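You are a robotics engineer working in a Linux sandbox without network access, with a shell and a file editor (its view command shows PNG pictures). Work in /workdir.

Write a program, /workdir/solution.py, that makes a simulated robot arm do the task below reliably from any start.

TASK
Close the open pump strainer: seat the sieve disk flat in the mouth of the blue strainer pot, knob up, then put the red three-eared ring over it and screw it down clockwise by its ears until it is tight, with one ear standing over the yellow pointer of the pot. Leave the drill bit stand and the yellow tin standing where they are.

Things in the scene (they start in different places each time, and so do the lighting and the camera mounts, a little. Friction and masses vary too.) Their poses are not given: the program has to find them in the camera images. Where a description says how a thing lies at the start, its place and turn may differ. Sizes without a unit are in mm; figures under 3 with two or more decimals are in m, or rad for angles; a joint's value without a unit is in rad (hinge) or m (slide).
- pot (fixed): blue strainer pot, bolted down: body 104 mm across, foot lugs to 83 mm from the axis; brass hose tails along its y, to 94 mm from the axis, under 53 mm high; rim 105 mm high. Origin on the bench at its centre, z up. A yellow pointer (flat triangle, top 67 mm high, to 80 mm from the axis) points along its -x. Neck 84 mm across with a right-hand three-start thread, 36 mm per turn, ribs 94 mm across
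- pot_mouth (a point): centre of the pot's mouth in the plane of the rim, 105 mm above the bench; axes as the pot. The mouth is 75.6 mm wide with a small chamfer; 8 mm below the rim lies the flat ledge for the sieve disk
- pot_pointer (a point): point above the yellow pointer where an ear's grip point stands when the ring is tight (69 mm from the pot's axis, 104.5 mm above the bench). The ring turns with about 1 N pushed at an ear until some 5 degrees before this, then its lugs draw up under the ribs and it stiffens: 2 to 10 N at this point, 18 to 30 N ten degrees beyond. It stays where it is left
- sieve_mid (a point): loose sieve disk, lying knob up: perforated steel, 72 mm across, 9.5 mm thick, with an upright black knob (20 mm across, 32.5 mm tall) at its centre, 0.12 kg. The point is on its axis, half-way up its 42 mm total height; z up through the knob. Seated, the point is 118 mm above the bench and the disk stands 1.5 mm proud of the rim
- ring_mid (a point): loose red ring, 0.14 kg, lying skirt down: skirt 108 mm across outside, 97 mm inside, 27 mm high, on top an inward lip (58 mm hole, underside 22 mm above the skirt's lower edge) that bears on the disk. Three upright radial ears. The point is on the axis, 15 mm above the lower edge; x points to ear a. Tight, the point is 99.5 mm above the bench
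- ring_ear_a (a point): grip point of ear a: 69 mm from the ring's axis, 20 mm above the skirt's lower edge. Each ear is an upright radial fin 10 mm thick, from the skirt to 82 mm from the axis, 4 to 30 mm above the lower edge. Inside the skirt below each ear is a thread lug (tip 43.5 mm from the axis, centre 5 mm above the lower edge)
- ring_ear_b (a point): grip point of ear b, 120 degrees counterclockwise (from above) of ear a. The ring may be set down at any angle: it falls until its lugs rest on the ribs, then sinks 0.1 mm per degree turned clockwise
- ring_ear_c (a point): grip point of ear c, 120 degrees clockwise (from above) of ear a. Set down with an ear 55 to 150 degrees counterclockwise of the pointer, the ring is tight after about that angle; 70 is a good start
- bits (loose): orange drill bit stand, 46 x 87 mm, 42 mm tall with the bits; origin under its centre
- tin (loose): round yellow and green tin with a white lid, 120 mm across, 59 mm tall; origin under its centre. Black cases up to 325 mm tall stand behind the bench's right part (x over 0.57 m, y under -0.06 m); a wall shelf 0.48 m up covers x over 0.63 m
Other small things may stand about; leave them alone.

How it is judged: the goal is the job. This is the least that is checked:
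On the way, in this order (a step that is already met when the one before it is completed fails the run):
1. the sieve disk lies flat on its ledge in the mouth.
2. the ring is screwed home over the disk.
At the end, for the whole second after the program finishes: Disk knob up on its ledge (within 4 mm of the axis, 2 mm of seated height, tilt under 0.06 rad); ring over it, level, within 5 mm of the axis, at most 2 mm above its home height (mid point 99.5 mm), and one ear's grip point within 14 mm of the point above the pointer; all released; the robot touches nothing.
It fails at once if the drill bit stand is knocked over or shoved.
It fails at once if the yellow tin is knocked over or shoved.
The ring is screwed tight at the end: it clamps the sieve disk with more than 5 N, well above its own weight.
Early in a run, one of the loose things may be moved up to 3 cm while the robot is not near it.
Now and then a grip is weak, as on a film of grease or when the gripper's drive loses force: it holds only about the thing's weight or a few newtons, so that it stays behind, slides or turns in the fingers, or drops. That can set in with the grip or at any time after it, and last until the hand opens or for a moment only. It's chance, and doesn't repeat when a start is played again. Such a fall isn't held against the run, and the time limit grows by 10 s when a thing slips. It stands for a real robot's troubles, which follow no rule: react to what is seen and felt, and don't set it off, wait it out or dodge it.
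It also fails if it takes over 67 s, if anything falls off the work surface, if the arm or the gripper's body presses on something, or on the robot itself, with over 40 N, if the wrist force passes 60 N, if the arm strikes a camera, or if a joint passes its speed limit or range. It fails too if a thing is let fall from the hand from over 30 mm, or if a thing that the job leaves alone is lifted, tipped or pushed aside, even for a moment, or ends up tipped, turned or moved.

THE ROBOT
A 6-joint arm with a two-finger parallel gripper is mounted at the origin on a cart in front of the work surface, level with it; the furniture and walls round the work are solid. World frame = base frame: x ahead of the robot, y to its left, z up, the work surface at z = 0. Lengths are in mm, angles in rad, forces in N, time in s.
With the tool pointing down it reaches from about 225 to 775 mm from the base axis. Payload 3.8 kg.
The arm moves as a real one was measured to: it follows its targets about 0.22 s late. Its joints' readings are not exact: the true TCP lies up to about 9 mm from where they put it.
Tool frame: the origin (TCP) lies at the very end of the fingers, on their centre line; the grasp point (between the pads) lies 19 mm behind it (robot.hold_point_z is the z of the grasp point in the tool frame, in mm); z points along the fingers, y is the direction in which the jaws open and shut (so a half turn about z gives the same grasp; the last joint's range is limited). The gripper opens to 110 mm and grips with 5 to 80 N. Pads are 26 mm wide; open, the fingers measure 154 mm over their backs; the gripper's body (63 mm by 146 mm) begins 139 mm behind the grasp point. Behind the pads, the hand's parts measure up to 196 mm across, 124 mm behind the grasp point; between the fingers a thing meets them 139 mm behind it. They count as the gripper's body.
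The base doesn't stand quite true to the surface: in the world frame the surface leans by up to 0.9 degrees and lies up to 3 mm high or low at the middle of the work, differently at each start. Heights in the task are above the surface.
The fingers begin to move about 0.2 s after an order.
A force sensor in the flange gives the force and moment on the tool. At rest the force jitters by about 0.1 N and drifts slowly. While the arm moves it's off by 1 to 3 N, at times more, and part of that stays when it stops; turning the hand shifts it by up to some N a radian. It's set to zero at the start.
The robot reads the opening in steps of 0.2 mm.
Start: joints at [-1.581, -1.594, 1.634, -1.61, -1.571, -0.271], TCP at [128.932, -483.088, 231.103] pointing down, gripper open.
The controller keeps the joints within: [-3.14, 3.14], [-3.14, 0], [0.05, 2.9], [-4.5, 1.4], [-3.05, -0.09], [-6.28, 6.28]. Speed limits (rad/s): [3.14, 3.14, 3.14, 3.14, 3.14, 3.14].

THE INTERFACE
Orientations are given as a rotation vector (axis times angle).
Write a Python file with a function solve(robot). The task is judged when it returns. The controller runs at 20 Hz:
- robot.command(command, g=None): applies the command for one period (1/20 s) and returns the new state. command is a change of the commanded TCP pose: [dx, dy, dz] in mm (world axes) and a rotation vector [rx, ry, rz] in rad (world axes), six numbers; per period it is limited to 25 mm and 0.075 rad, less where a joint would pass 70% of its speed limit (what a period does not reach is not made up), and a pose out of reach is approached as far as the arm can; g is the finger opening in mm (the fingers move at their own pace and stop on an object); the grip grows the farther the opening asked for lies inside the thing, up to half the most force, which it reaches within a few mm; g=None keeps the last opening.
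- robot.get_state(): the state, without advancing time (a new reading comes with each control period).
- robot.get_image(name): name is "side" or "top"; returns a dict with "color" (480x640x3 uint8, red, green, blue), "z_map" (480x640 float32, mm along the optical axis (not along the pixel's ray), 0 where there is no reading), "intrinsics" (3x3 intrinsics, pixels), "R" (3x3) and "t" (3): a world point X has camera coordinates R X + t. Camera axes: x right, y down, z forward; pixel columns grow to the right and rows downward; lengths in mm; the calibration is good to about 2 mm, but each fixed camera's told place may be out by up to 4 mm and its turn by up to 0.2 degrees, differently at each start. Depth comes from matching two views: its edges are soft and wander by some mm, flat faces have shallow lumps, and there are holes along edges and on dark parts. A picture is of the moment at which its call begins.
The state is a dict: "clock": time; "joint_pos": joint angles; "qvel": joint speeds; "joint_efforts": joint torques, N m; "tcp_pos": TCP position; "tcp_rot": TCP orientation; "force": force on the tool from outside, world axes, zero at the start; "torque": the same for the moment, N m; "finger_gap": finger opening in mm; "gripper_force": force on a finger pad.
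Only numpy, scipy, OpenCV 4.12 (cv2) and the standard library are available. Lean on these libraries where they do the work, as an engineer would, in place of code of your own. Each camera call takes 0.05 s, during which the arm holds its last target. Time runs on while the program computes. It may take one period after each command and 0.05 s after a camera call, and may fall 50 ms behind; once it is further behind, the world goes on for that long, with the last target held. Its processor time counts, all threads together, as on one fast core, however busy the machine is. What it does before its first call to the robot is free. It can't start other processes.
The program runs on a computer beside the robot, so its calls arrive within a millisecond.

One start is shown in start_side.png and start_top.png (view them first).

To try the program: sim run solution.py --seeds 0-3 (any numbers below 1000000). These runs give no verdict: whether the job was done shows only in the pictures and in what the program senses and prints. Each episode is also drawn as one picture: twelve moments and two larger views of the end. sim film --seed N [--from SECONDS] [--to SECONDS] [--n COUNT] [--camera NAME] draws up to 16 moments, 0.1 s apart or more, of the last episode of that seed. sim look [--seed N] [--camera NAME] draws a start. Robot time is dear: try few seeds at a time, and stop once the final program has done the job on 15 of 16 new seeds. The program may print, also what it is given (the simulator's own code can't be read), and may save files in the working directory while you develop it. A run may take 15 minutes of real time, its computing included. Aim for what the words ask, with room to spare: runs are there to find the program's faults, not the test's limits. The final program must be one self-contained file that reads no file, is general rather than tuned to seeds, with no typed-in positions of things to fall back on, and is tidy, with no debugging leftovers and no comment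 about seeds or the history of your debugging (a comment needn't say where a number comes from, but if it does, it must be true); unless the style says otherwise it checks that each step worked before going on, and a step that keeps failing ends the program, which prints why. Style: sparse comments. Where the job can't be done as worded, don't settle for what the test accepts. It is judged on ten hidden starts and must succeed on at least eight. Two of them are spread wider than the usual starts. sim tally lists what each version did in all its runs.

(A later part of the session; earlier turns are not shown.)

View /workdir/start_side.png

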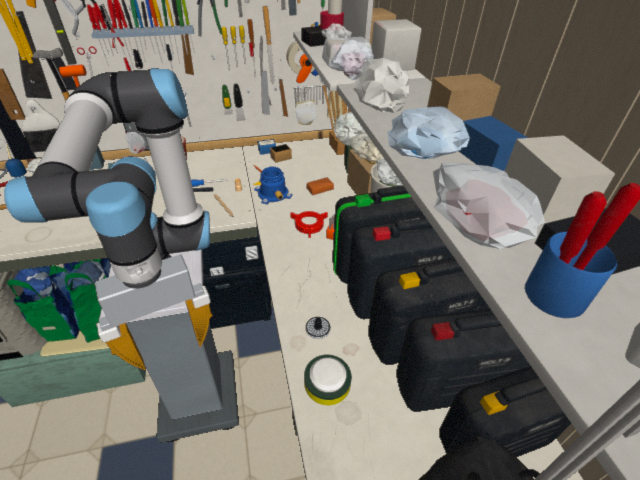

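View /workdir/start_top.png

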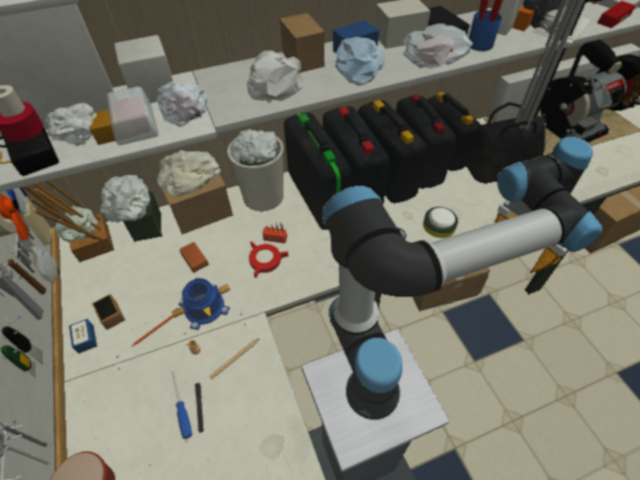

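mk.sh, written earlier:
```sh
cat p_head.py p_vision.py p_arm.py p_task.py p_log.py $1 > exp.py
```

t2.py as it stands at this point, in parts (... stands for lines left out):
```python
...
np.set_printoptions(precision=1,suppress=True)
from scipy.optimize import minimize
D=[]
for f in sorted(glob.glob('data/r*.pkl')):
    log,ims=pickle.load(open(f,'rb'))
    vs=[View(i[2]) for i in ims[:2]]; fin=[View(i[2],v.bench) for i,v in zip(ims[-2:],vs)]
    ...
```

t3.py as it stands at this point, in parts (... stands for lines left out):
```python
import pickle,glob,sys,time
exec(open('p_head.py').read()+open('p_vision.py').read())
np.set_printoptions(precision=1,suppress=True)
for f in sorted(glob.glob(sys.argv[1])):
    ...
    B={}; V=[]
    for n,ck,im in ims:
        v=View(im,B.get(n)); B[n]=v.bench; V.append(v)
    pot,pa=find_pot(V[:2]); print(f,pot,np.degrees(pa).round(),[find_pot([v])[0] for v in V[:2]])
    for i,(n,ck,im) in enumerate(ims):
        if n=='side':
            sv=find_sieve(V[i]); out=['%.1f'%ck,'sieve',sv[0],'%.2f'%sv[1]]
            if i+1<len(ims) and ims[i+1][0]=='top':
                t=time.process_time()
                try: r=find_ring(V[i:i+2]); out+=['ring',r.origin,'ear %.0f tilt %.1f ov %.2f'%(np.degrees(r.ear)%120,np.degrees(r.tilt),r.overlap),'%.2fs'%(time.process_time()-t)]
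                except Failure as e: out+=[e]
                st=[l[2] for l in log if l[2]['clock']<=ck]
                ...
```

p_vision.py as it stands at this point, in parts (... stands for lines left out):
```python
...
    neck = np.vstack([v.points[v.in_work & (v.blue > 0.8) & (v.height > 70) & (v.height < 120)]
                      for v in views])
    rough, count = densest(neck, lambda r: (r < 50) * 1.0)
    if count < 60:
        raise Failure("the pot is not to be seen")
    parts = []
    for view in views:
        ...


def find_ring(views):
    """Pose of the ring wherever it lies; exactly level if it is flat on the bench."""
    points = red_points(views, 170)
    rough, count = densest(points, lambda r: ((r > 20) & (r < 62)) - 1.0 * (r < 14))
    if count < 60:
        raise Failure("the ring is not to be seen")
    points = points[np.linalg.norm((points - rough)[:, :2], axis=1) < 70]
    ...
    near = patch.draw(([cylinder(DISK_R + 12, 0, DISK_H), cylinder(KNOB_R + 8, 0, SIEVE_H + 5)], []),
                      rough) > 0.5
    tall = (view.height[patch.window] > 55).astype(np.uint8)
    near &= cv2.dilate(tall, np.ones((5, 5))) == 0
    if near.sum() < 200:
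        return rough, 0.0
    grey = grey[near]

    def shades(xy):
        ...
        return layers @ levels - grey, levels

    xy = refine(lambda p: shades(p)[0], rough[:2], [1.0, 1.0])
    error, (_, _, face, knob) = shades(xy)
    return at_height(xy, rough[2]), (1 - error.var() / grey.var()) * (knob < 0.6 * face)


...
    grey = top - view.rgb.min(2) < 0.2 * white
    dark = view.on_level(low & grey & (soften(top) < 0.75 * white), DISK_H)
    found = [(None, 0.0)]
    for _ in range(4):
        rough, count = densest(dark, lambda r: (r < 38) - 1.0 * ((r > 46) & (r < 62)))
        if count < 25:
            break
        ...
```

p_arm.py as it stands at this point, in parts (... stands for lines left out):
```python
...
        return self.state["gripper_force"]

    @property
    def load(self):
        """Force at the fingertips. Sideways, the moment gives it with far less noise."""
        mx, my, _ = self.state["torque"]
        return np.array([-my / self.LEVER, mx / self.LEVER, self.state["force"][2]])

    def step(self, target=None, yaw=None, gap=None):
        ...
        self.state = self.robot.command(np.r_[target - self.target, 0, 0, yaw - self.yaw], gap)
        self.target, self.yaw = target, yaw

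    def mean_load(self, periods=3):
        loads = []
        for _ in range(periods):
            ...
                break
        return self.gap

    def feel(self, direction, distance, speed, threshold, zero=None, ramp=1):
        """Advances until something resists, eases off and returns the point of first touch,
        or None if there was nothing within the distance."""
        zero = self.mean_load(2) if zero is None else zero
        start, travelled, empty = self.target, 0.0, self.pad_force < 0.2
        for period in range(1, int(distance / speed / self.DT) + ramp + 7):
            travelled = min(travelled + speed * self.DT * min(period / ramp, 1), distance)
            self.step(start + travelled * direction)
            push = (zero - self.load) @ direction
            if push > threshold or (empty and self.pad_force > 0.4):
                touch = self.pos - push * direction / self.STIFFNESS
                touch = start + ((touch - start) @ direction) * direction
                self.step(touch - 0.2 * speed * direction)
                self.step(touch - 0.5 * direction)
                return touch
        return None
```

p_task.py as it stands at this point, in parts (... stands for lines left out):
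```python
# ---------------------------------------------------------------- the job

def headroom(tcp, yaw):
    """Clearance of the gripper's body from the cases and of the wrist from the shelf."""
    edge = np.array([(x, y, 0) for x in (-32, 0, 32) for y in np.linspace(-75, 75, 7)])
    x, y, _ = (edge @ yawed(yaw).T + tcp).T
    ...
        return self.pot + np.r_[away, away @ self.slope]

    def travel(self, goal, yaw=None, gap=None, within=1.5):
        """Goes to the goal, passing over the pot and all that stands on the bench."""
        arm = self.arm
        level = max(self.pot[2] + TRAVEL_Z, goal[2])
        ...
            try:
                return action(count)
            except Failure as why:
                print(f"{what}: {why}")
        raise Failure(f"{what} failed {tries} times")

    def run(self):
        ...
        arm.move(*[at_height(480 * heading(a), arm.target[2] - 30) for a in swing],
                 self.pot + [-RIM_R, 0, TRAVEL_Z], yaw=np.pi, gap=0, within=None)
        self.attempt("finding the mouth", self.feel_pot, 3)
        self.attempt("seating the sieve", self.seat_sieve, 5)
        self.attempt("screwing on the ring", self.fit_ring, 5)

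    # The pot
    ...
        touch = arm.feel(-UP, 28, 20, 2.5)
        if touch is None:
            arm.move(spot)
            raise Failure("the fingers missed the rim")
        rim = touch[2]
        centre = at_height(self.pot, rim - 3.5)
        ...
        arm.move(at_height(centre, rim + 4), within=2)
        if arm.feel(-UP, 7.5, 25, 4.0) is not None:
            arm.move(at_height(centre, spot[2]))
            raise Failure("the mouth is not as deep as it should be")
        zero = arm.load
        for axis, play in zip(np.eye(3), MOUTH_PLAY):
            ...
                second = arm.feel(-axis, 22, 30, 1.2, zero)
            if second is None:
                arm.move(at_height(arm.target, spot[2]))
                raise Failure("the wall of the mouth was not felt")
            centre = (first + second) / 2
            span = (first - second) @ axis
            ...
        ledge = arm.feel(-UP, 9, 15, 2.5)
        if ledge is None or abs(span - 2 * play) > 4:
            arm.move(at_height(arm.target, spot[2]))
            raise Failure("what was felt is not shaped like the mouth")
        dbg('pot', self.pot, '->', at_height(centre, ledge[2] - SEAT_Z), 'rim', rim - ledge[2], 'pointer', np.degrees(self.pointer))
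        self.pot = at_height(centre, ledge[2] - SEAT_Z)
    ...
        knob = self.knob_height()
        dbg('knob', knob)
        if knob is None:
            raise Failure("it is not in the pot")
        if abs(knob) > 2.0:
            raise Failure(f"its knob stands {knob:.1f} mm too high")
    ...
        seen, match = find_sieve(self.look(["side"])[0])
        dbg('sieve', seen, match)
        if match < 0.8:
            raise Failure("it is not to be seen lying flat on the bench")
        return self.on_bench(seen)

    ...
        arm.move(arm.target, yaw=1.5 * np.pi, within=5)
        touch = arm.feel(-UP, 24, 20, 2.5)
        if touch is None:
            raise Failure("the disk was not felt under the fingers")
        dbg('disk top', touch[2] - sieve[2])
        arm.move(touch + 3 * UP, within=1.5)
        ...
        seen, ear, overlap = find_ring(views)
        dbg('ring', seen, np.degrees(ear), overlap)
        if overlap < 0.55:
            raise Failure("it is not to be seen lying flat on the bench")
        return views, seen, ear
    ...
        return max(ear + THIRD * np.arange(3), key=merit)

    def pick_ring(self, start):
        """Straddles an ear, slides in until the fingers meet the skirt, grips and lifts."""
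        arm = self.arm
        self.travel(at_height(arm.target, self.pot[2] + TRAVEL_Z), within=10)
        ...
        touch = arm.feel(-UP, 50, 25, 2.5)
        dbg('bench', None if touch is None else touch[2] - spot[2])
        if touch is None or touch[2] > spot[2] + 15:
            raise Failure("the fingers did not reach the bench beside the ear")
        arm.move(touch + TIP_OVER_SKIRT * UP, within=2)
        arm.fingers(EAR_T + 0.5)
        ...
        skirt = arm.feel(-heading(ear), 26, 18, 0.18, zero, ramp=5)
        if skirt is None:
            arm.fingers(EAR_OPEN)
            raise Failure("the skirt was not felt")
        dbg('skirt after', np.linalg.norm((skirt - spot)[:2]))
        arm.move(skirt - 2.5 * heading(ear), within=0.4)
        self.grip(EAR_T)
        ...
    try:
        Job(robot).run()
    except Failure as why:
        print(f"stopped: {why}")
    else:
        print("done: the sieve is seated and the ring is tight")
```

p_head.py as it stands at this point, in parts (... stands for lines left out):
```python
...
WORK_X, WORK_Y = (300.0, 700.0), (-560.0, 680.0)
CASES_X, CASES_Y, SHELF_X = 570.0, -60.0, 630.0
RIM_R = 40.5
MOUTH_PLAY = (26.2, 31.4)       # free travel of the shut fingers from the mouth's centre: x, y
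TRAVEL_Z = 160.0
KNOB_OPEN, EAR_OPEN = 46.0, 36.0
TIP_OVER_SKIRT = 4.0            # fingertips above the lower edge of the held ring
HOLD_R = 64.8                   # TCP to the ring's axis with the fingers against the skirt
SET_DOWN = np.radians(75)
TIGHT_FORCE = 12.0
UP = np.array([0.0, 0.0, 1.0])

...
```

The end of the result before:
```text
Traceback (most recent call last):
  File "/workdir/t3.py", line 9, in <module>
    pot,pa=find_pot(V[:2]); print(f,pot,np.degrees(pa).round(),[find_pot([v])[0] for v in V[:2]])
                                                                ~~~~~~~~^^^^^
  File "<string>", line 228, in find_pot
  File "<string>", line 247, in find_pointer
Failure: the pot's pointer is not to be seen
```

```bash
cd /workdir; sed -i 's/\[find_pot(\[v\])\[0\] for v in V\[:2\]\]/find_pot(V[:1])[0]/' t3.py; OPENBLAS_NUM_THREADS=1 python3 t3.py 'data/r*.pkl'
```

```text
data/r2642_9686.pkl [502.4 -50.2   0. ] 200.0 [506.1 -40.7   0. ]
   0.1 sieve [ 458.4 -282.5    0. ] 0.97 ring [544.1 241.2   0. ] ear 110 tilt 0.0 ov 0.73 0.21s
   11.2 sieve [ 438.6 -281.6    0. ] 0.97
   12.5 sieve [ 438.4 -282.1    0. ] 0.96
   25.1 sieve None 0.00 ring [544.3 240.6   0. ] ear 109 tilt 0.0 ov 0.72 0.21s
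   27.0 sieve [ 644.3 -455.1    0. ] 0.97 ring [544.8 240.8   0. ] ear 109 tilt 0.0 ov 0.75 0.22s
   35.8 sieve [ 644.9 -455.6    0. ] 0.98 ring [499.9 -44.3 154.6] ear 29 tilt 6.3 ov 0.93 0.24s droop -0.9 -2.5 0.12s
   52.7 sieve [ 644.6 -455.1    0. ] 0.92 ring [502.  -49.3  88.4] ear 79 tilt 0.8 ov 0.84 0.21s
data/r2954_9962.pkl [542.8  17.    0. ] 166.0 [544.7  21.7   0. ]
   0.1 sieve [ 432.  -129.8    0. ] 0.98 ring [510.4 288.2   0. ] ear 104 tilt 0.0 ov 0.76 0.21s
   11.5 sieve [ 423.1 -113.8    0. ] 0.98
   12.7 sieve [ 423.  -113.7    0. ] 0.98
   25.3 sieve [ 635.  -479.3    0. ] 0.74 ring [510.9 288.8   0. ] ear 103 tilt 0.0 ov 0.77 0.22s
   26.9 sieve [ 641.1 -456.7    0. ] 0.81 ring [511.6 288.4   0. ] ear 102 tilt 0.0 ov 0.75 0.21s
   35.2 sieve [ 635.4 -479.     0. ] 0.68 ring [542.   18.  149.9] ear 117 tilt 5.8 ov 0.89 0.23s droop 2.5 1.2 0.12s
   52.1 sieve [ 640.3 -457.5    0. ] 1.00 ring [542.9  15.3  88.3] ear 43 tilt 0.0 ov 0.78 0.23s
data/r2985_9712.pkl [525.8  28.7   0. ] 168.0 [527.9  42.7   0. ]
   0.1 sieve [ 445.  -186.4    0. ] 0.97 ring [503.9 299.2   0. ] ear 117 tilt 0.0 ov 0.70 0.20s
   11.3 sieve [ 444.6 -186.7    0. ] 0.96
   12.6 sieve [ 444.9 -188.5    0. ] 0.93
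   25.5 sieve [ 645.7 -448.1    0. ] 0.96 ring [513.8 326.    0. ] ear 117 tilt 0.0 ov 0.70 0.23s
   27.1 sieve [ 645.3 -448.2    0. ] 0.95 ring [513.9 326.1   0. ] ear 116 tilt 0.0 ov 0.69 0.24s
   35.4 sieve [ 645.5 -447.6    0. ] 0.86 ring [531.7  20.3 154.9] ear 112 tilt 13.9 ov 0.90 0.34s droop 0.8 -2.5 0.22s
   52.1 sieve [ 643.9 -447.7    0. ] 0.89 ring [528.   28.6  92.6] ear 45 tilt 2.2 ov 0.85 0.20s
data/r3089_9910.pkl [525.1  54.6   0. ] 224.0 [526.5  61.    0. ]
   0.1 sieve [ 483.6 -299.8    0. ] 0.97 ring [494.7 203.4   0. ] ear 93 tilt 0.0 ov 0.71 0.19s
   11.2 sieve [ 474.7 -318.3    0. ] 0.97
   12.8 sieve [ 474.5 -318.1    0. ] 0.97
   26.1 sieve [ 637.6 -477.9    0. ] 0.73 ring [495.1 203.1   0. ] ear 92 tilt 0.0 ov 0.72 0.24s
   28.2 sieve [ 638.  -478.2    0. ] 0.63 ring [494.5 202.3   0. ] ear 93 tilt 0.0 ov 0.74 0.27s
   37.1 sieve [ 636.8 -477.8    0. ] 0.73 ring [527.1  55.8 149.2] ear 64 tilt 6.0 ov 0.92 0.27s droop 0.2 0.7 0.11s
   49.4 sieve [ 628.  -299.3    0. ] 0.99 ring [528.7  54.2  84.4] ear 104 tilt 1.7 ov 0.90 0.25s
data/r3099_9582.pkl [444. 273.   0.] 180.0 [445.7 283.1   0. ]
   0.1 sieve [ 496.9 -296.4    0. ] 0.98 ring [532.2  30.2   0. ] ear 74 tilt 0.0 ov 0.79 0.27s
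   11.8 sieve [ 515.3 -312.4    0. ] 0.88
   14.0 sieve [ 515.1 -311.5    0. ] 0.90
   28.9 sieve None 0.00 ring [532.1  30.5   0. ] ear 75 tilt 0.0 ov 0.80 0.42s
   31.3 sieve [ 625.2 -294.9    0. ] 0.95 ring [531.5  33.    0. ] ear 74 tilt 0.0 ov 0.84 0.41s
   41.4 sieve None 0.00 ring [446.  264.7 154.7] ear 15 tilt 7.6 ov 0.92 0.46s droop 5.7 -0.9 0.22s
   59.5 sieve [ 640.2 -451.4    0. ] 0.76 ring [446.8 274.2  92.2] ear 59 tilt 1.6 ov 0.91 0.35s
```

```bash
cd /workdir; python3 - <<'E'
s=open('p_vision.py').read()
s=s.replace('''    near &= cv2.dilate(tall, np.ones((5, 5))) == 0
    if near.sum() < 200:
        return rough, 0.0
''','''    area = near.sum()
    near &= cv2.dilate(tall, np.ones((5, 5))) == 0
    if near.sum() <= 0.7 * area:
        return rough, 0.0
''').replace('''    error, (_, _, face, knob) = shades(xy)
    return at_height(xy, rough[2]), (1 - error.var() / grey.var()) * (knob < 0.6 * face)''','''    error, (bench, edge, face, knob) = shades(xy)
    plausible = knob < 0.6 * face and 0.3 * bench < face < 0.95 * bench and edge < 0.8 * bench
    return at_height(xy, rough[2]), (1 - error.var() / grey.var()) * plausible''').replace("for _ in range(4):\n        rough, count","for _ in range(5):\n        rough, count")
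open('p_vision.py','w').write(s)

s=open('p_arm.py').read()
a=s.index("    def feel(")
s=s[:a]+'''    def feel(self, direction, distance, speed, threshold, zero=None, ramp=1):
        """Advances until something resists, eases off and returns the point of first touch,
        or None if there was nothing within the distance."""
        zero = self.mean_load(2) if zero is None else zero
        start, travelled, empty = self.target, 0.0, self.pad_force < 0.2
        for period in range(1, int(distance / speed / self.DT) + ramp + 7):
            travelled = min(travelled + speed * self.DT * min(period / ramp, 1), distance)
            self.step(start + travelled * direction)
            push = (zero - self.load) @ direction
            if push > threshold or (empty and self.pad_force > 0.4):
                touch = self.pos - push * direction / self.STIFFNESS
                touch = start + ((touch - start) @ direction) * direction
                self.step(touch - 0.2 * speed * direction)
                self.step(touch - 0.5 * direction)
                return touch
        return None

    def insert(self, inside, bottom):
        """Lowers the held part towards the height `bottom`, giving way sideways when it
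        catches. Returns whether it got below the height `inside`."""
        zero, catches, idle = self.force, 0, 0
        while catches < 7 and idle < 5:
            idle += self.target[2] <= bottom
            speed = 24 if self.target[2] > inside + 14 else 16
            self.step(at_height(self.target, max(self.target[2] - speed * self.DT, bottom)))
            force = self.force - zero
            sideways = np.linalg.norm(force[:2])
            if force[2] < 3.2 and sideways < 3.0:
                zero = zero + 0.2 * force * (np.linalg.norm(force) < 1.0)
                continue
            here = at_height(self.target, self.pos[2])
            self.step(here + 4 * UP)
            if here[2] < inside:
                self.step(here + 0.5 * UP)
                return True
            catches += 1
            away = bearing(force) if sideways > 0.8 else 2.4 * catches
            dbg('  catch', here[2] - inside, force)
            self.step(here + 1.5 * UP + 1.1 * heading(away))
            self.mean_load(4)
        return self.pos[2] < inside


'''
s=s.replace('''    @property
    def load(self):''','''    @property
    def force(self):
        return np.array(self.state["force"], float)

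    @property
    def load(self):''').replace('self.state["force"][2]])','self.force[2]])')
s=s.replace('''    def mean_load(self''','''    def wait(self, periods):
        for _ in range(periods):
            self.step()

    def mean_load(self''').replace("self.mean_load(4)","self.wait(4)")
open('p_arm.py','w').write(s)
E
cat > p_task.py <<'E'
# ---------------------------------------------------------------- the job

def headroom(tcp, yaw):
    """Clearance of the gripper's body from the cases and of the wrist from the shelf."""
    edge = np.array([(x, y, 0) for x in (-32, 0, 32) for y in np.linspace(-75, 75, 7)])
    x, y, _ = (edge @ yawed(yaw).T + tcp).T
    dx, dy = CASES_X - x, y - CASES_Y
    cases = np.where((dx > 0) & (dy > 0), np.hypot(dx, dy), np.maximum(dx, dy))
    return min(cases.min(), SHELF_X - 60 - tcp[0])


def things_round(views, centre, radius):
    """Points of whatever stands near the centre but outside the radius."""
    points = np.vstack([v.points[v.in_work & (v.height > 14) & (v.height < 95)] for v in views])
    distance = np.linalg.norm((points - centre)[:, :2], axis=1)
    return points[(distance > radius) & (distance < radius + 150)]


def finger_room(things, tcp, yaw, gap):
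    """Clearance of the wedge-shaped fingers from the points; a few strays are ignored."""
    x, y, z = ((things - tcp) @ yawed(yaw)).T
    outside = np.hypot(np.maximum(np.abs(x) - 13, 0),
                       np.maximum(np.abs(y) - gap / 2 - 5 - 0.5 * np.maximum(z, 0), 0))
    return np.sort(np.r_[outside, np.full(6, 99.0)])[5]


class Job:
    """Places are in the arm's own readings; those called `seen` are a camera's."""

    def __init__(self, robot):
        self.robot = robot
        self.arm = Arm(robot)
        self.benches = {}
        views = self.look()
        self.pot_seen, self.pointer = find_pot(views)
        self.slope = np.mean([v.bench[:2] for v in views], axis=0)
        level = np.mean([v.bench @ at_height(self.pot_seen, 1.0) for v in views])
        self.pot = at_height(self.pot_seen, level)
        self.pot_yaw = max(np.pi + np.radians([0, 20, -20, 40, -40, 60, -60]), key=lambda yaw: min(
            10, *(headroom(self.pot + 30 * heading(yaw + k * np.pi / 2), yaw) for k in range(4))))
        self.ear_from_yaw = 0.0         # bearing of the held ear less the hand's yaw
        self.ring_berth = None          # TCP and ear bearing where the ring was picked up

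    def run(self):
        arm = self.arm
        swing = np.linspace(bearing(arm.target), -0.55, 4)[1:]
        arm.move(*[at_height(470 * heading(a), arm.target[2] - 30) for a in swing],
                 self.pot + RIM_R * heading(self.pot_yaw) + TRAVEL_Z * UP,
                 yaw=self.pot_yaw, gap=0, within=None)
        self.attempt("finding the pot's mouth", self.feel_pot, 3)
        self.attempt("seating the sieve", self.seat_sieve, 4)
        self.attempt("screwing on the ring", self.fit_ring, 6)

    @staticmethod
    def attempt(what, action, tries):
        for count in range(tries):
            try:
                return action(count)
            except Failure as why:
                dbg('fail')
                print(f"{what}: {why}")
        raise Failure(f"{what} failed {tries} times")

    def look(self, cameras=("side", "top")):
        views = [View(self.robot.get_image(name), self.benches.get(name)) for name in cameras]
        self.benches.update({name: view.bench for name, view in zip(cameras, views)})
        return views

    def to_arm(self, seen):
        away = seen - self.pot_seen
        return self.pot + away + (away[:2] @ self.slope) * UP

    def to_camera(self, place):
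        away = place - self.pot
        return self.pot_seen + away - (away[:2] @ self.slope) * UP

    def rise(self):
        level = self.pot[2] + TRAVEL_Z
        if self.arm.target[2] < level - 1:
            self.arm.move(at_height(self.arm.target, level), within=None)

    def travel(self, goal, yaw=None, gap=None, within=1.5):
        """Goes to the goal, passing over the pot and all that stands on the bench."""
        self.rise()
        above = at_height(goal, max(self.pot[2] + TRAVEL_Z, goal[2]))
        self.arm.move(above, yaw=yaw, gap=gap, within=None)
        self.arm.move(goal, within=within)

    def stand_back(self):
        """Clears the side camera's view of the bench."""
        spot = at_height([max(self.pot[0] - 190, 290), self.pot[1] + 30], self.pot[2] + 200)
        self.travel(spot, within=25)

    def grip(self, width, gap=0.0):
        self.arm.fingers(gap)
        dbg('grip', self.arm.gap, self.arm.pad_force)
        if not width / 2 < self.arm.gap < width + 2:
            self.arm.fingers(width + 20)
            raise Failure("the fingers did not close on it")

    def check_held(self, width):
        if self.arm.gap < width / 2:
            self.arm.fingers(width + 20)
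            raise Failure("it slipped out of the fingers")

    # The pot

    def feel_pot(self, count):
        """Touches the rim, then the wall of the mouth on four sides, then the ledge."""
        arm = self.arm
        out = heading(self.pot_yaw)
        spot = self.pot + (RIM_R, -RIM_R, RIM_R + 8)[count] * out + (RIM_Z + 13) * UP
        arm.move(at_height(spot, max(arm.target[2], spot[2])), spot, speed=200, within=2)
        try:
            rim = arm.feel(-UP, 28, 20, 2.5)
            if rim is None:
                raise Failure("the fingers missed the rim")
            centre = at_height(self.pot, rim[2] - 3.5)
            arm.move(rim + 5 * UP, within=4)
            arm.move(centre + 8.5 * UP, within=2)
            if arm.feel(-UP, 8.5, 25, 4.0) is not None:
                raise Failure("the mouth is not as deep as it should be")
            zero = arm.load
            for axis, play in zip((out, np.cross(UP, out)), MOUTH_PLAY):
                arm.move(centre + (play - 18) * axis, speed=120, within=None)
                first = self.feel_wall(axis, 34, zero)
                arm.move(first - (2 * play - 18) * axis, speed=120, within=None)
                second = self.feel_wall(-axis, 26, zero)
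                centre = (first + second) / 2
                span = (first - second) @ axis
                dbg('span', span)
            arm.move(second + 2 * axis, within=None)
            ledge = arm.feel(-UP, 9, 15, 2.5)
            if ledge is None or abs(span - 2 * play) > 5:
                raise Failure("what was felt is not shaped like the mouth")
        except Failure:
            arm.move(at_height(arm.target, spot[2]))
            raise
        dbg('pot', self.pot, '->', at_height(centre, ledge[2] - SEAT_Z), 'rim', rim[2] - ledge[2], 'pointer', np.degrees(self.pointer), 'yaw', np.degrees(self.pot_yaw))
        self.pot = at_height(centre, ledge[2] - SEAT_Z)
        arm.move(centre + 20 * UP, within=None)

    def feel_wall(self, direction, distance, zero):
        touch = self.arm.feel(direction, distance, 30, 1.2, zero)
        if touch is None:
            raise Failure("the wall of the mouth was not felt")
        return touch

    # The sieve

    def seat_sieve(self, count):
        self.rise()
        seen, _ = self.see_sieve()
        if seen is None:
            self.stand_back()
            seen, _ = self.see_sieve()
        if seen is not None:
            self.pick_sieve(seen)
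            self.place_sieve()
        elif count:
            self.centre_sieve()
        else:
            raise Failure("it is not to be seen on the bench")
        self.check_sieve()

    def see_sieve(self):
        views = self.look(["side"])
        seen, match = find_sieve(views[0])
        dbg('sieve', seen, match)
        return seen if match > 0.7 else None, views

    def pick_sieve(self, seen):
        """Two grips at right angles centre the knob between the fingers."""
        arm = self.arm
        self.travel(self.to_arm(seen) + 115 * UP, np.pi, KNOB_OPEN, within=8)
        seen, views = self.see_sieve()
        if seen is None:
            raise Failure("it is not to be seen under the hand")
        sieve, things = self.to_arm(seen), things_round(views, seen, DISK_R + 8)

        def room(yaw):
            return min(finger_room(things, seen + 26 * UP, yaw, KNOB_OPEN), 18,
                       headroom(sieve, yaw) + 18)

        yaw = max(np.pi + np.radians([0, 30, -30, 55, -55]), key=room)
        dbg('knob yaw', np.degrees(yaw), room(np.pi), room(yaw))
        arm.move(sieve + 85 * UP, sieve + 52 * UP, yaw=yaw, within=8)
        arm.move(sieve + 26 * UP, speed=120, within=3)
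        self.grip(2 * KNOB_R, 2 * KNOB_R - 2.5)
        # Close to the cases the hand has no room to turn, so the sieve is drawn forward.
        while min(headroom(arm.target, a) for a in np.arange(0, np.pi, 0.2)) < 3:
            arm.step(arm.target - [3, 0, 0])
        arm.settle(1.5)
        arm.fingers(38)
        arm.move(arm.target, yaw=yaw + np.pi / 2 * (1 if yaw <= np.pi else -1), within=5)
        disk = arm.feel(-UP, 28, 22, 2.5)
        if disk is None:
            raise Failure("the disk was not felt under the fingers")
        dbg('disk top', disk[2] - sieve[2])
        arm.move(disk + (TIP_OVER_DISK - DISK_H) * UP, within=1.5)
        self.grip(2 * KNOB_R)

    def place_sieve(self):
        arm = self.arm
        seated = self.pot + (SEAT_Z + TIP_OVER_DISK) * UP
        above = seated + 38 * UP
        arm.move(at_height(arm.target, above[2]), yaw=self.pot_yaw, within=None)
        self.check_held(2 * KNOB_R)
        arm.move(above, speed=350)
        self.check_held(2 * KNOB_R)
        ok = arm.insert(seated[2] + 3.5, seated[2] - 3)
        dbg('seat', ok, arm.target - seated, arm.gap)
        arm.fingers(KNOB_OPEN)

    def check_sieve(self):
        """Feels for the top of the knob, which is at its lowest when the disk lies flat."""
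        seated = self.pot + (SEAT_Z + SIEVE_H) * UP
        self.travel(seated + 15 * UP, self.pot_yaw, within=8)
        self.arm.fingers(0)
        knob = self.arm.feel(-UP, 20, 20, 2.5)
        dbg('knob', None if knob is None else knob[2] - seated[2])
        if knob is None:
            raise Failure("it is not in the pot")
        if abs(knob[2] - seated[2]) > 1.8:
            raise Failure(f"its knob is {knob[2] - seated[2]:.1f} mm off the seated height")

    def centre_sieve(self):
        """Nudges the knob onto the pot's axis from two sides, so that the disk drops in."""
        arm = self.arm
        self.travel(self.pot + 155 * UP, self.pot_yaw, 80)
        arm.feel(-UP, 30, 25, 2.5)
        across = max(self.pot_yaw + np.radians([90, -90, 60, -60, 40, -40]),
                     key=lambda yaw: min(headroom(self.pot, yaw), 0))
        for yaw in (self.pot_yaw, across):
            arm.move(arm.target, yaw=yaw, within=5)
            arm.fingers(2 * KNOB_R + 0.5)
            arm.fingers(60)

    # The ring

    def fit_ring(self, count):
        self.rise()
        views, ring = self.see_ring()
        if ring is None or ring.origin[2] != 0:
            self.stand_back()
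            views, ring = self.see_ring()
        if ring is None:
            raise Failure("it is not to be seen")
        if self.is_on_neck(ring):
            ear = self.straddle_ear(ring)
        elif ring.tilt == 0:
            ear = self.roomiest(self.pointer + SET_DOWN)
            self.pick_ring(views, ring, ear)
            self.place_ring(ear)
        elif ring.tilt < 1.2 and self.ring_berth:
            self.retrieve_ring(ring)
            raise Failure("it lay askew and was put back on the bench")
        else:
            raise Failure("it does not lie skirt down")
        self.tighten(ear)
        self.stand_back()
        _, ring = self.see_ring()
        if (ring is None or not self.is_on_neck(ring)
                or abs(wrap(ring.ear - self.pointer, THIRD)) > 0.3):
            raise Failure("it is not seen level on the pot with an ear over the pointer")

    def see_ring(self):
        views = self.look()
        ring = find_ring(views)
        if ring: dbg('ring', ring.origin, 'rel', ring.origin - self.pot_seen, 'ear', np.degrees(ring.ear), 'vs ptr', np.degrees(wrap(ring.ear - self.pointer, THIRD)), 'tilt', np.degrees(ring.tilt), ring.overlap)
        return views, ring if ring and ring.overlap > 0.5 else None

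    def is_on_neck(self, ring):
        off = ring.origin - self.pot_seen - RING_HOME_Z * UP
        return ring.tilt < 0.13 and np.linalg.norm(off[:2]) < 15 and -12 < off[2] < 18

    def turn_left(self, ear):
        """How far an ear at this bearing has to go until one stands over the pointer."""
        return (ear - self.pointer + 0.3) % THIRD - 0.3

    def roomiest(self, ear):
        """Of this ear on the pot and its two fellows, the one with most room for the turn."""
        def room(start):
            sweep = start - np.linspace(0, self.turn_left(start) + 0.2, 8)
            clear = min(headroom(self.pot + EAR_R * heading(a), a) for a in sweep)
            return min(clear, 40) - 5 * abs(wrap(sweep.mean() - np.pi))
        return max(ear + THIRD * np.arange(3), key=room)

    def yaw_to_grip(self, ear, then=0.0):
        """Yaw for gripping an ear that keeps the last joint in range in the turn to come."""
        yaw = self.arm.yaw + wrap(ear - self.arm.yaw, np.pi)
        yaw += np.pi * (min(yaw, yaw + then) < YAW_RANGE[0])
        yaw -= np.pi * (max(yaw, yaw + then) > YAW_RANGE[1])
        self.ear_from_yaw = ear - yaw
        return yaw

    def yaw_to_carry(self, ear):
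        yaw = self.arm.yaw + wrap(ear - self.ear_from_yaw - self.arm.yaw)
        return yaw + 2 * np.pi * (int(yaw < YAW_RANGE[0]) - int(yaw > YAW_RANGE[1]))

    def pick_ring(self, views, ring, set_down):
        """Straddles an ear, slides in until the fingers meet the skirt, grips and lifts."""
        arm = self.arm
        things = things_round(views, ring.origin, 95)

        def merit(ear):
            spot = ring.origin + APPROACH_R * heading(ear)
            clear = min(finger_room(things, spot, ear, EAR_OPEN),
                        np.linalg.norm(spot - self.pot_seen) - 105,
                        headroom(self.to_arm(spot), ear) + 20)
            dbg('  ear', np.degrees(ear), clear)
            return min(clear, 35) - 4 * abs(wrap(set_down - ear))

        ear = max(ring.ear + THIRD * np.arange(3), key=merit)
        yaw = self.yaw_to_grip(ear, wrap(set_down - ear))
        self.travel(self.to_arm(ring.origin + APPROACH_R * heading(ear) + 95 * UP), yaw, EAR_OPEN, 8)
        _, ring = self.see_ring()
        if ring is None or ring.tilt != 0:
            raise Failure("it is not to be seen flat under the hand")
        change = wrap(ring.ear - ear, THIRD)
        ear, yaw = ear + change, yaw + change
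        spot = self.to_arm(ring.origin + APPROACH_R * heading(ear))
        arm.move(spot + 70 * UP, spot + 38 * UP, yaw=yaw, within=2)
        bench = arm.feel(-UP, 50, 28, 2.5)
        dbg('bench', None if bench is None else bench[2] - spot[2])
        if bench is None or bench[2] > spot[2] + 15:
            raise Failure("the fingers did not reach the bench beside the ear")
        arm.move(bench + TIP_OVER_SKIRT * UP, within=2)
        arm.fingers(EAR_T + 0.5)
        arm.fingers(EAR_T + 4)
        zero = arm.mean_load()
        skirt = arm.feel(-heading(ear), 30, 18, 0.18, zero, ramp=5)
        if skirt is None:
            arm.fingers(EAR_OPEN)
            raise Failure("the skirt was not felt")
        dbg('skirt after', np.linalg.norm((skirt - spot)[:2]))
        arm.move(skirt - 2.5 * heading(ear), within=0.4)
        self.grip(EAR_T)
        self.ring_berth = arm.target, ear
        arm.move(arm.target + 15 * UP, speed=100)
        # Held level by one ear, the ring's weight shows as a moment.
        moment = (arm.mean_load() - zero) @ heading(ear) * Arm.LEVER
        dbg('lifted', moment, arm.gap, arm.pad_force)
        if moment < 0.05 or arm.pad_force < 15:
            arm.feel(-UP, 15, 25, 12.0)
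            arm.fingers(EAR_OPEN)
            raise Failure("the grip is too weak to lift it")

    def place_ring(self, ear):
        arm = self.arm
        edge_at = self.pot + HOLD_R * heading(ear) + TIP_OVER_SKIRT * UP
        above = edge_at + (TRAVEL_Z - TIP_OVER_SKIRT) * UP
        back = at_height(arm.target - above, 0.0)
        short = above + back * min(1.0, 190 / np.linalg.norm(back))
        for stop in (short, above):
            self.travel(stop, self.yaw_to_carry(ear), within=4)
            self.check_held(EAR_T)
            if self.droop() > 0.12:
                self.lay_ring_down()
                raise Failure("it turned in the fingers and was put back")
        arm.move(edge_at + 125 * UP, speed=100)
        inside = arm.insert(edge_at[2] + 96.5, edge_at[2] + 91)
        dbg('ring down', inside, arm.target - edge_at, arm.gap)
        self.check_held(EAR_T)
        if not inside:
            self.lay_ring_down()
            raise Failure("it would not go over the neck and was put back")
        arm.fingers(EAR_T + 4)

    def droop(self):
        ear = self.arm.yaw + self.ear_from_yaw
        d = find_droop(self.look(["side"]), self.to_camera(self.arm.pos), ear)
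        dbg('droop', np.degrees(d))
        return d

    def lay_ring_down(self):
        """Returns a ring that hangs crooked to where it lay: its far edge is set down
        first, and it is swung level about that edge in a light grip."""
        arm = self.arm
        berth, ear = self.ring_berth
        span = HOLD_R + SKIRT_R

        def tcp_at(droop):
            return berth + span * (np.sin(droop) * UP - (1 - np.cos(droop)) * heading(ear))

        if arm.feel(UP, 20, 30, 10.0) is not None:
            arm.fingers(EAR_OPEN)
            raise Failure("it is stuck")
        self.rise()
        arm.settle(4)
        self.check_held(EAR_T)
        level = self.pot[2] + TRAVEL_Z + span * np.sin(np.clip(self.droop(), 0, np.pi / 2))
        arm.move(at_height(arm.target, level), within=None)
        arm.move(at_height(berth, level), yaw=self.yaw_to_carry(ear), speed=300, within=4)
        self.check_held(EAR_T)
        droop = np.clip(self.droop(), 0.01, 1.8)
        start = tcp_at(droop)
        arm.move(at_height(start, level), start + 35 * UP, speed=250, within=3)
        touch = arm.feel(-UP, arm.target[2] - berth[2], 28, 2.5)
        dbg('far edge', None if touch is None else touch - start)
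        if touch is not None:
            arm.fingers(EAR_T - 0.5)
            zero = arm.force
            for angle in np.linspace(droop, 0, int(droop / 0.035) + 3):
                lift = (touch[2] - berth[2]) * min(np.sin(angle) / np.sin(droop), 1)
                arm.step(at_height(tcp_at(angle), berth[2] + lift))
                if np.linalg.norm(arm.force - zero) > 15:
                    dbg('lay force', arm.force - zero, angle)
                    arm.step(arm.pos + UP)
                    break
            arm.settle(2)
        arm.fingers(EAR_OPEN)

    def retrieve_ring(self, ring):
        """Takes a ring that lies askew by its highest ear and puts it back on the bench."""
        arm = self.arm
        grips = [ring.origin + ring.turn @ (72 * heading(k * THIRD) + 17 * UP) for k in range(3)]
        seen = max(grips, key=lambda p: p[2] + 3 * min(
            headroom(self.to_arm(p), bearing(p - ring.origin)) + 10, 0))
        ear, spot = bearing(seen - ring.origin), self.to_arm(seen)
        self.travel(spot + 30 * UP, self.yaw_to_grip(ear, wrap(self.ring_berth[1] - ear)), 44)
        arm.feel(-UP, 40, 28, 2.5)
        self.grip(EAR_T)
        self.lay_ring_down()

    def straddle_ear(self, ring):
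        """Puts the fingers either side of an ear of the ring on the pot; returns its bearing."""
        ear = self.roomiest(ring.ear)
        spot = self.pot + (EAR_R + 3) * heading(ear) + RING_HOME_Z * UP
        self.travel(spot + 48 * UP, self.yaw_to_grip(ear), 30)
        if self.arm.feel(-UP, 36, 28, 2.5) is not None:
            raise Failure("the fingers did not get down beside the ear")
        return ear

    def tighten(self, ear):
        """Pushes the ear clockwise with the pad of a finger until the thread draws up."""
        arm = self.arm
        yaw, due = arm.yaw, self.turn_left(ear)

        def place(turned):
            return self.pot + (EAR_R + 1) * heading(ear - turned) + (RING_HOME_Z + 9) * UP

        arm.move(place(0), speed=40, within=1.5)
        zero = arm.mean_load()
        ordered, push, left = 0.0, 0.0, due
        while push < TIGHT_FORCE and left > -0.35 and ordered < due + 0.9:
            ordered += arm.DT * (0.6 if left > 0.22 and push < 4 else 0.15)
            arm.step(place(ordered), yaw - ordered)
            turned = wrap(yaw - arm.measured_yaw)
            push = (arm.load - zero) @ heading(ear - turned + np.pi / 2)
            left = due - turned + (arm.gap - EAR_T) / 2 / EAR_R
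        dbg('turned; left', np.degrees(left), push, arm.gap)
        ordered = turned - 0.03
        for pace in (0.5, 0.0):
            back = ordered + pace * (arm.yaw - yaw + ordered) * -1
            arm.step(place(back), yaw - back)
        jammed = push >= TIGHT_FORCE and left > 0.3
        while jammed and ordered > -0.2 and np.linalg.norm((arm.load - zero)[:2]) < 25:
            ordered -= 0.5 * arm.DT
            arm.step(place(ordered), yaw - ordered)
        arm.fingers(max(arm.gap, EAR_T + 4) + 10)
        if jammed:
            raise Failure("it jammed before the pointer and was turned back")
        if push < TIGHT_FORCE:
            raise Failure("it is still loose at the pointer")


def solve(robot):
    try:
        Job(robot).run()
    except Failure as why:
        print(f"stopped: {why}")
    else:
        print("done: the sieve is seated and the ring is tight")
E
python3 - <<'E'
h=open('p_head.py').read()
h=h.replace("MOUTH_PLAY = (26.2, 31.4)","MOUTH_PLAY = (26.2, 32.0)").replace("SET_DOWN =","""APPROACH_R = 79.0               # the fingers come down on an ear this far from the ring's axis
TIP_OVER_DISK = 12.5            # fingertips above the underside of the held disk
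YAW_RANGE = (0.2, 7.5)          # leaves the last joint room for screwing
SET_DOWN =""").replace("TIGHT_FORCE = 12.0","TIGHT_FORCE = 12.5")
open('p_head.py','w').write(h)
s=open('p_vision.py').read()
s=s.replace('''    if count < 60:
        raise Failure("the ring is not to be seen")''','''    if count < 60:
        return None''').replace('exactly level if it is flat on the bench."""','exactly level if it is flat on the bench.\n    None if there is too little red."""')
open('p_vision.py','w').write(s)
s=open('p_task.py').read()
s=s.replace('''        ordered = turned - 0.03
        for pace in (0.5, 0.0):
            back = ordered + pace * (arm.yaw - yaw + ordered) * -1
            arm.step(place(back), yaw - back)
''','''        while ordered > turned - 0.03:
            ordered -= min(0.07, ordered - turned + 0.04)
            arm.step(place(ordered), yaw - ordered)
''')
open('p_task.py','w').write(s)
E
sed -i 's/try: r=find_ring/try: r=find_ring/' t3.py; OPENBLAS_NUM_THREADS=1 python3 t3.py 'data/r*.pkl' | cut -c1-50; sh mk.sh; sim run exp.py --seeds 5-8
```

```text
data/r2642_9686.pkl [502.4 -50.2   0. ] 200.0 [506
   0.1 sieve [ 458.4 -282.5    0. ] 0.97 ring [544
   11.2 sieve [ 438.6 -281.6    0. ] 0.97
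   12.5 sieve [ 438.4 -282.1    0. ] 0.96
   25.1 sieve None 0.00 ring [544.3 240.6   0. ] e
   27.0 sieve None 0.00 ring [544.8 240.8   0. ] e
   35.8 sieve None 0.00 ring [499.9 -44.3 154.6] e
   52.7 sieve None 0.00 ring [502.  -49.3  88.4] e
data/r2954_9962.pkl [542.8  17.    0. ] 166.0 [544
   0.1 sieve [ 432.  -129.8    0. ] 0.98 ring [510
   11.5 sieve [ 423.1 -113.8    0. ] 0.98
   12.7 sieve [ 423.  -113.7    0. ] 0.98
   25.3 sieve None 0.00 ring [510.9 288.8   0. ] e
   26.9 sieve None 0.00 ring [511.6 288.4   0. ] e
   35.2 sieve None 0.00 ring [542.   18.  149.9] e
   52.1 sieve None 0.00 ring [542.9  15.3  88.3] e
data/r2985_9712.pkl [525.8  28.7   0. ] 168.0 [527
   0.1 sieve [ 445.  -186.4    0. ] 0.97 ring [503
   11.3 sieve [ 444.6 -186.7    0. ] 0.96
   12.6 sieve [ 444.9 -188.5    0. ] 0.93
   25.5 sieve None 0.00 ring [513.8 326.    0. ] e
   27.1 sieve None 0.00 ring [513.9 326.1   0. ] e
   35.4 sieve None 0.00 ring [531.7  20.3 154.9] e
   52.1 sieve None 0.00 ring [528.   28.6  92.6] e
data/r3089_9910.pkl [525.1  54.6   0. ] 224.0 [526
   0.1 sieve [ 483.6 -299.8    0. ] 0.97 ring [494
   11.2 sieve [ 474.7 -318.3    0. ] 0.97
   12.8 sieve [ 474.5 -318.1    0. ] 0.97
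   26.1 sieve None 0.00 ring [495.1 203.1   0. ] e
   28.2 sieve None 0.00 ring [494.5 202.3   0. ] e
   37.1 sieve None 0.00 ring [527.1  55.8 149.2] e
   49.4 sieve None 0.00 ring [528.7  54.2  84.4] e
data/r3099_9582.pkl [444. 273.   0.] 180.0 [445.7 
   0.1 sieve [ 496.9 -296.4    0. ] 0.98 ring [532
   11.8 sieve [ 515.3 -312.4    0. ] 0.88
   14.0 sieve [ 515.1 -311.5    0. ] 0.90
   28.9 sieve None 0.00 ring [532.1  30.5   0. ] e
   31.3 sieve None 0.00 ring [531.5  33.    0. ] e
   41.4 sieve None 0.00 ring [446.  264.7 154.7] e
   59.5 sieve None 0.00 ring [446.8 274.2  92.2] e
seed 5: ran (69.59 s, 1.39 s of it while the program computed)
  peaks (forces smoothed over 0.04 s; joint_speed as a share of its limit): {'wrist_N': 13.52, 'joint_speed': 0.46}
  printed:
    8.19 span 50.01
    10.69 span 63.44
    11.29 pot [444.1  273.14   3.3 ] -> [441.83 276.92   0.34] rim 5.33 pointer 180.00 yaw 180.00
    11.78 sieve None 0.00
    12.53 sieve [ 515.7  -310.59    0.  ] 0.9513308
    14.78 sieve [ 515.4  -311.78    0.  ] 0.90027255
    14.83 knob yaw 180.00 15.85 15.85
    16.33 grip 17.86 5.20
    20.18 disk top 8.83
    20.78 grip 16.74 40.00
    26.93 seat True [-0.   -0.   -1.05] 15.25
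    29.48 knob -0.65
    29.83 ring [531.28  30.9    0.  ] rel [  87.18 -242.24    0.  ] ear 73.11 vs ptr 13.11 tilt 0.00 0.80
    29.83 fail
    screwing on the ring: it does not lie skirt down
    30.10 ring [531.85  30.38   0.  ] rel [  87.74 -242.76    0.  ] ear 73.50 vs ptr 13.50 tilt 0.00 0.80
    30.10   ear 73.50 37.98
    30.10   ear 193.50 29.17
    30.10   ear 313.50 6.05
    31.70 ring [532.18  30.64   0.  ] rel [  88.08 -242.5     0.  ] ear 74.57 vs ptr 14.57 tilt 0.00 0.79
    34.15 bench -0.49
    36.55 skirt after 15.85
    37.30 grip 7.63 39.88
    38.05 lifted 0.09 7.63 40.13
    39.80 droop 11.67
    40.95 droop 9.39
    42.20 droop 7.04
    44.95 far edge [ 0.    0.   -2.32]
    46.15 fail
    screwing on the ring: it turned in the fingers and was put back
    46.95 ring [535.9   30.81   0.  ] rel [  91.8  -242.33    0.  ] ear 74.53 vs ptr 14.53 tilt 0.00 0.81
    46.95   ear 74.53 32.74
    46.95   ear 194.53 21.49
    46.95   ear 314.53 0.97
    48.67 ring [536.54  34.78   0.  ] rel [  92.44 -238.36    0.  ] ear 74.57 vs ptr 14.57 tilt 0.00 0.84
    48.67 fail
    screwing on the ring: it is not to be seen flat under the hand
    49.13 ring [534.96  34.13   0.  ] rel [  90.85 -239.02    0.  ] ear 74.70 vs ptr 14.70 tilt 0.00 0.82
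    49.13   ear 74.70 19.22
    49.13   ear 194.70 85.14
    49.13   ear 314.70 1.75
    50.85 ring [536.74  30.86   0.  ] rel [  92.64 -242.29    0.  ] ear 75.42 vs ptr 15.42 tilt 0.00 0.80
    53.30 bench -0.59
    55.65 skirt after 14.95
    56.40 grip 7.63 39.88
    57.15 lifted 0.12 7.63 40.14
    58.85 droop 0.75
    59.90 droop 3.77
    62.75 ring down True [ 0.  0. 91.] 7.63
    66.85 turned; left -4.06 12.94 14.14
    68.20 ring [446.09 274.63  91.29] rel [ 1.99  1.49 91.29] ear 60.05 vs ptr 0.05 tilt 2.10 0.90
    done: the sieve is seated and the ring is tight
    /workdir/data/r3099_9582.pkl
seed 6: ran (51.24 s, 1.29 s of it while the program computed)
  peaks (forces smoothed over 0.04 s; joint_speed as a share of its limit): {'wrist_N': 36.68, 'joint_speed': 0.46}
  printed:
    8.50 span 52.45
    11.10 span 63.45
    11.75 pot [489.41 298.67   4.34] -> [480.91 300.83   0.31] rim 6.30 pointer 186.00 yaw 180.00
    12.18 sieve [ 421.96 -301.56    0.  ] 0.9658637
    14.33 sieve [ 422. -302.    0.] 0.9752212
    14.33 knob yaw 180.00 18 18
    15.83 grip 17.86 5.05
    18.88 disk top 9.47
    19.48 grip 16.74 39.99
    25.53 seat True [-0.    0.    1.16] 16.74
    28.08 knob -0.06
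    28.40 ring [538.32 116.45   0.  ] rel [  48.9  -182.22    0.  ] ear 58.78 vs ptr -7.22 tilt 0.00 0.74
    28.40   ear 58.78 8.47
    28.40   ear 178.78 11.05
    28.40   ear 298.78 4.58
    29.84 ring [541.21 115.78   0.  ] rel [  51.79 -182.89    0.  ] ear 57.10 vs ptr -8.90 tilt 0.00 0.77
    29.84 fail
    screwing on the ring: it is not to be seen flat under the hand
    30.29 ring [540.38 116.25   0.  ] rel [  50.97 -182.42    0.  ] ear 57.48 vs ptr -8.52 tilt 0.00 0.77
    30.29 fail
    screwing on the ring: it does not lie skirt down
    30.52 ring [540.02 116.22   0.  ] rel [  50.61 -182.45    0.  ] ear 58.74 vs ptr -7.26 tilt 0.00 0.76
    30.52   ear 58.74 4.82
    30.52   ear 178.74 43.46
    30.52   ear 298.74 20.50
    31.27 ring [540.56 115.84   0.  ] rel [  51.15 -182.83    0.  ] ear 58.21 vs ptr -7.79 tilt 0.00 0.76
    31.27 fail
    screwing on the ring: it is not to be seen flat under the hand
    31.77 ring [539.41 116.25   0.  ] rel [  49.99 -182.43    0.  ] ear 58.40 vs ptr -7.60 tilt 0.00 0.75
    31.77   ear 58.40 3.60
    31.77   ear 178.40 42.80
    31.77   ear 298.40 14.49
    32.59 ring [540.66 116.35   0.  ] rel [  51.25 -182.33    0.  ] ear 58.26 vs ptr -7.74 tilt 0.00 0.76
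    35.04 bench 0.84
    37.34 skirt after 14.12
    38.09 grip 7.81 40.04
    38.84 lifted 0.10 7.81 40.19
    40.84 droop -0.53
    41.64 droop -1.14
    44.24 ring down True [ 0.    0.   95.63] 7.81
    48.44 turned; left -4.06 12.94 14.14
    49.94 ring [495.37 300.72  89.98] rel [ 5.96  2.05 89.98] ear 59.48 vs ptr -6.52 tilt 3.80 0.86
    done: the sieve is seated and the ring is tight
    /workdir/data/r2931_9909.pkl
seed 7: ran (46.65 s, 0.6 s of it while the program computed)
  peaks (forces smoothed over 0.04 s; joint_speed as a share of its limit): {'wrist_N': 33.68, 'joint_speed': 0.5}
  printed:
    7.85 span 49.46
    10.40 span 63.15
    10.95 pot [520.17 133.63   2.99] -> [519.76 136.02   0.61] rim 4.76 pointer 176.00 yaw 180.00
    11.36 sieve [ 497.91 -127.27    0.  ] 0.9551769
    12.77 sieve [ 497.97 -127.38    0.  ] 0.953925
    12.77 knob yaw 180.00 18 18
    14.27 grip 17.86 5.33
    17.87 disk top 9.46
    18.47 grip 16.74 40.00
    23.52 seat True [0.   0.   0.94] 16.74
    26.07 knob -0.47
    26.38 ring [475.1  329.76   0.  ] rel [-45.07 196.13   0.  ] ear 82.40 vs ptr 26.40 tilt 0.00 0.78
    26.38   ear 82.40 10.09
    26.38   ear 202.40 69.26
    26.38   ear 322.40 18.80
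    27.89 ring [477.22 330.77   0.  ] rel [-42.96 197.14   0.  ] ear 81.38 vs ptr 25.38 tilt 0.00 0.78
    30.34 bench 0.84
    32.29 skirt after 7.89
    33.04 grip 8.00 40.19
    33.79 lifted 0.09 7.63 40.36
    35.39 droop 1.40
    36.44 droop 1.49
    38.34   catch 9.03 [-0.04  3.83  1.98]
    39.59 ring down True [-0.01  1.1  96.56] 7.63
    43.89 turned; left -4.50 13.18 14.14
    45.35 ring [522.23 139.94  88.36] rel [ 2.06  6.31 88.36] ear 58.50 vs ptr 2.50 tilt 3.73 0.79
    done: the sieve is seated and the ring is tight
    /workdir/data/r2743_9448.pkl
seed 8: ran (49.74 s, 0.89 s of it while the program computed)
  peaks (forces smoothed over 0.04 s; joint_speed as a share of its limit): {'wrist_N': 40.67, 'joint_speed': 0.46}
  printed:
    8.34 span 50.21
    10.89 span 65.04
    11.54 pot [472.95 330.16   1.18] -> [469.74 335.61  -3.96] rim 6.41 pointer 214.00 yaw 180.00
    11.95 sieve [ 435.94 -244.85    0.  ] 0.9693271
    14.00 sieve [ 435.82 -244.42    0.  ] 0.97705764
    14.00 knob yaw 180.00 18 18
    15.50 grip 17.86 5.04
    18.55 disk top 9.85
    19.15 grip 16.74 39.99
    25.10 seat True [0.   0.   1.14] 16.74
    27.65 knob 0.14
    28.07 ring [482.68  -3.93   5.  ] rel [   9.73 -334.09    5.  ] ear 0.39 vs ptr 26.39 tilt 6.18 0.62
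    29.04 ring [486.12  -0.74   0.  ] rel [  13.17 -330.91    0.  ] ear 2.41 vs ptr 28.41 tilt 0.00 0.62
    29.04   ear 2.41 14.43
    29.04   ear 122.41 82.33
    29.04   ear 242.41 40.64
    30.78 ring [485.5    0.89   0.  ] rel [  12.55 -329.27    0.  ] ear 1.65 vs ptr 27.65 tilt 0.00 0.64
    33.23 bench 1.31
    35.48 skirt after 13.29
    36.23 grip 7.81 39.96
    36.98 lifted 0.08 7.81 39.96
    38.69 droop -6.35
    39.74 droop -3.50
    42.59 ring down True [ 0.  0. 91.] 7.81
    46.69 turned; left -3.98 13.23 14.14
    48.38 ring [475.09 332.84  87.95] rel [ 2.14  2.67 87.95] ear 90.75 vs ptr -3.25 tilt 4.74 0.71
    done: the sieve is seated and the ring is tight
    /workdir/data/r3124_9815.pkl
seed 5 drawn, picture: /workdir/pics/film_16_5.png
seed 6 drawn, picture: /workdir/pics/film_16_6.png
seed 7 drawn, picture: /workdir/pics/film_16_7.png
seed 8 drawn, picture: /workdir/pics/film_16_8.png
4 run
```

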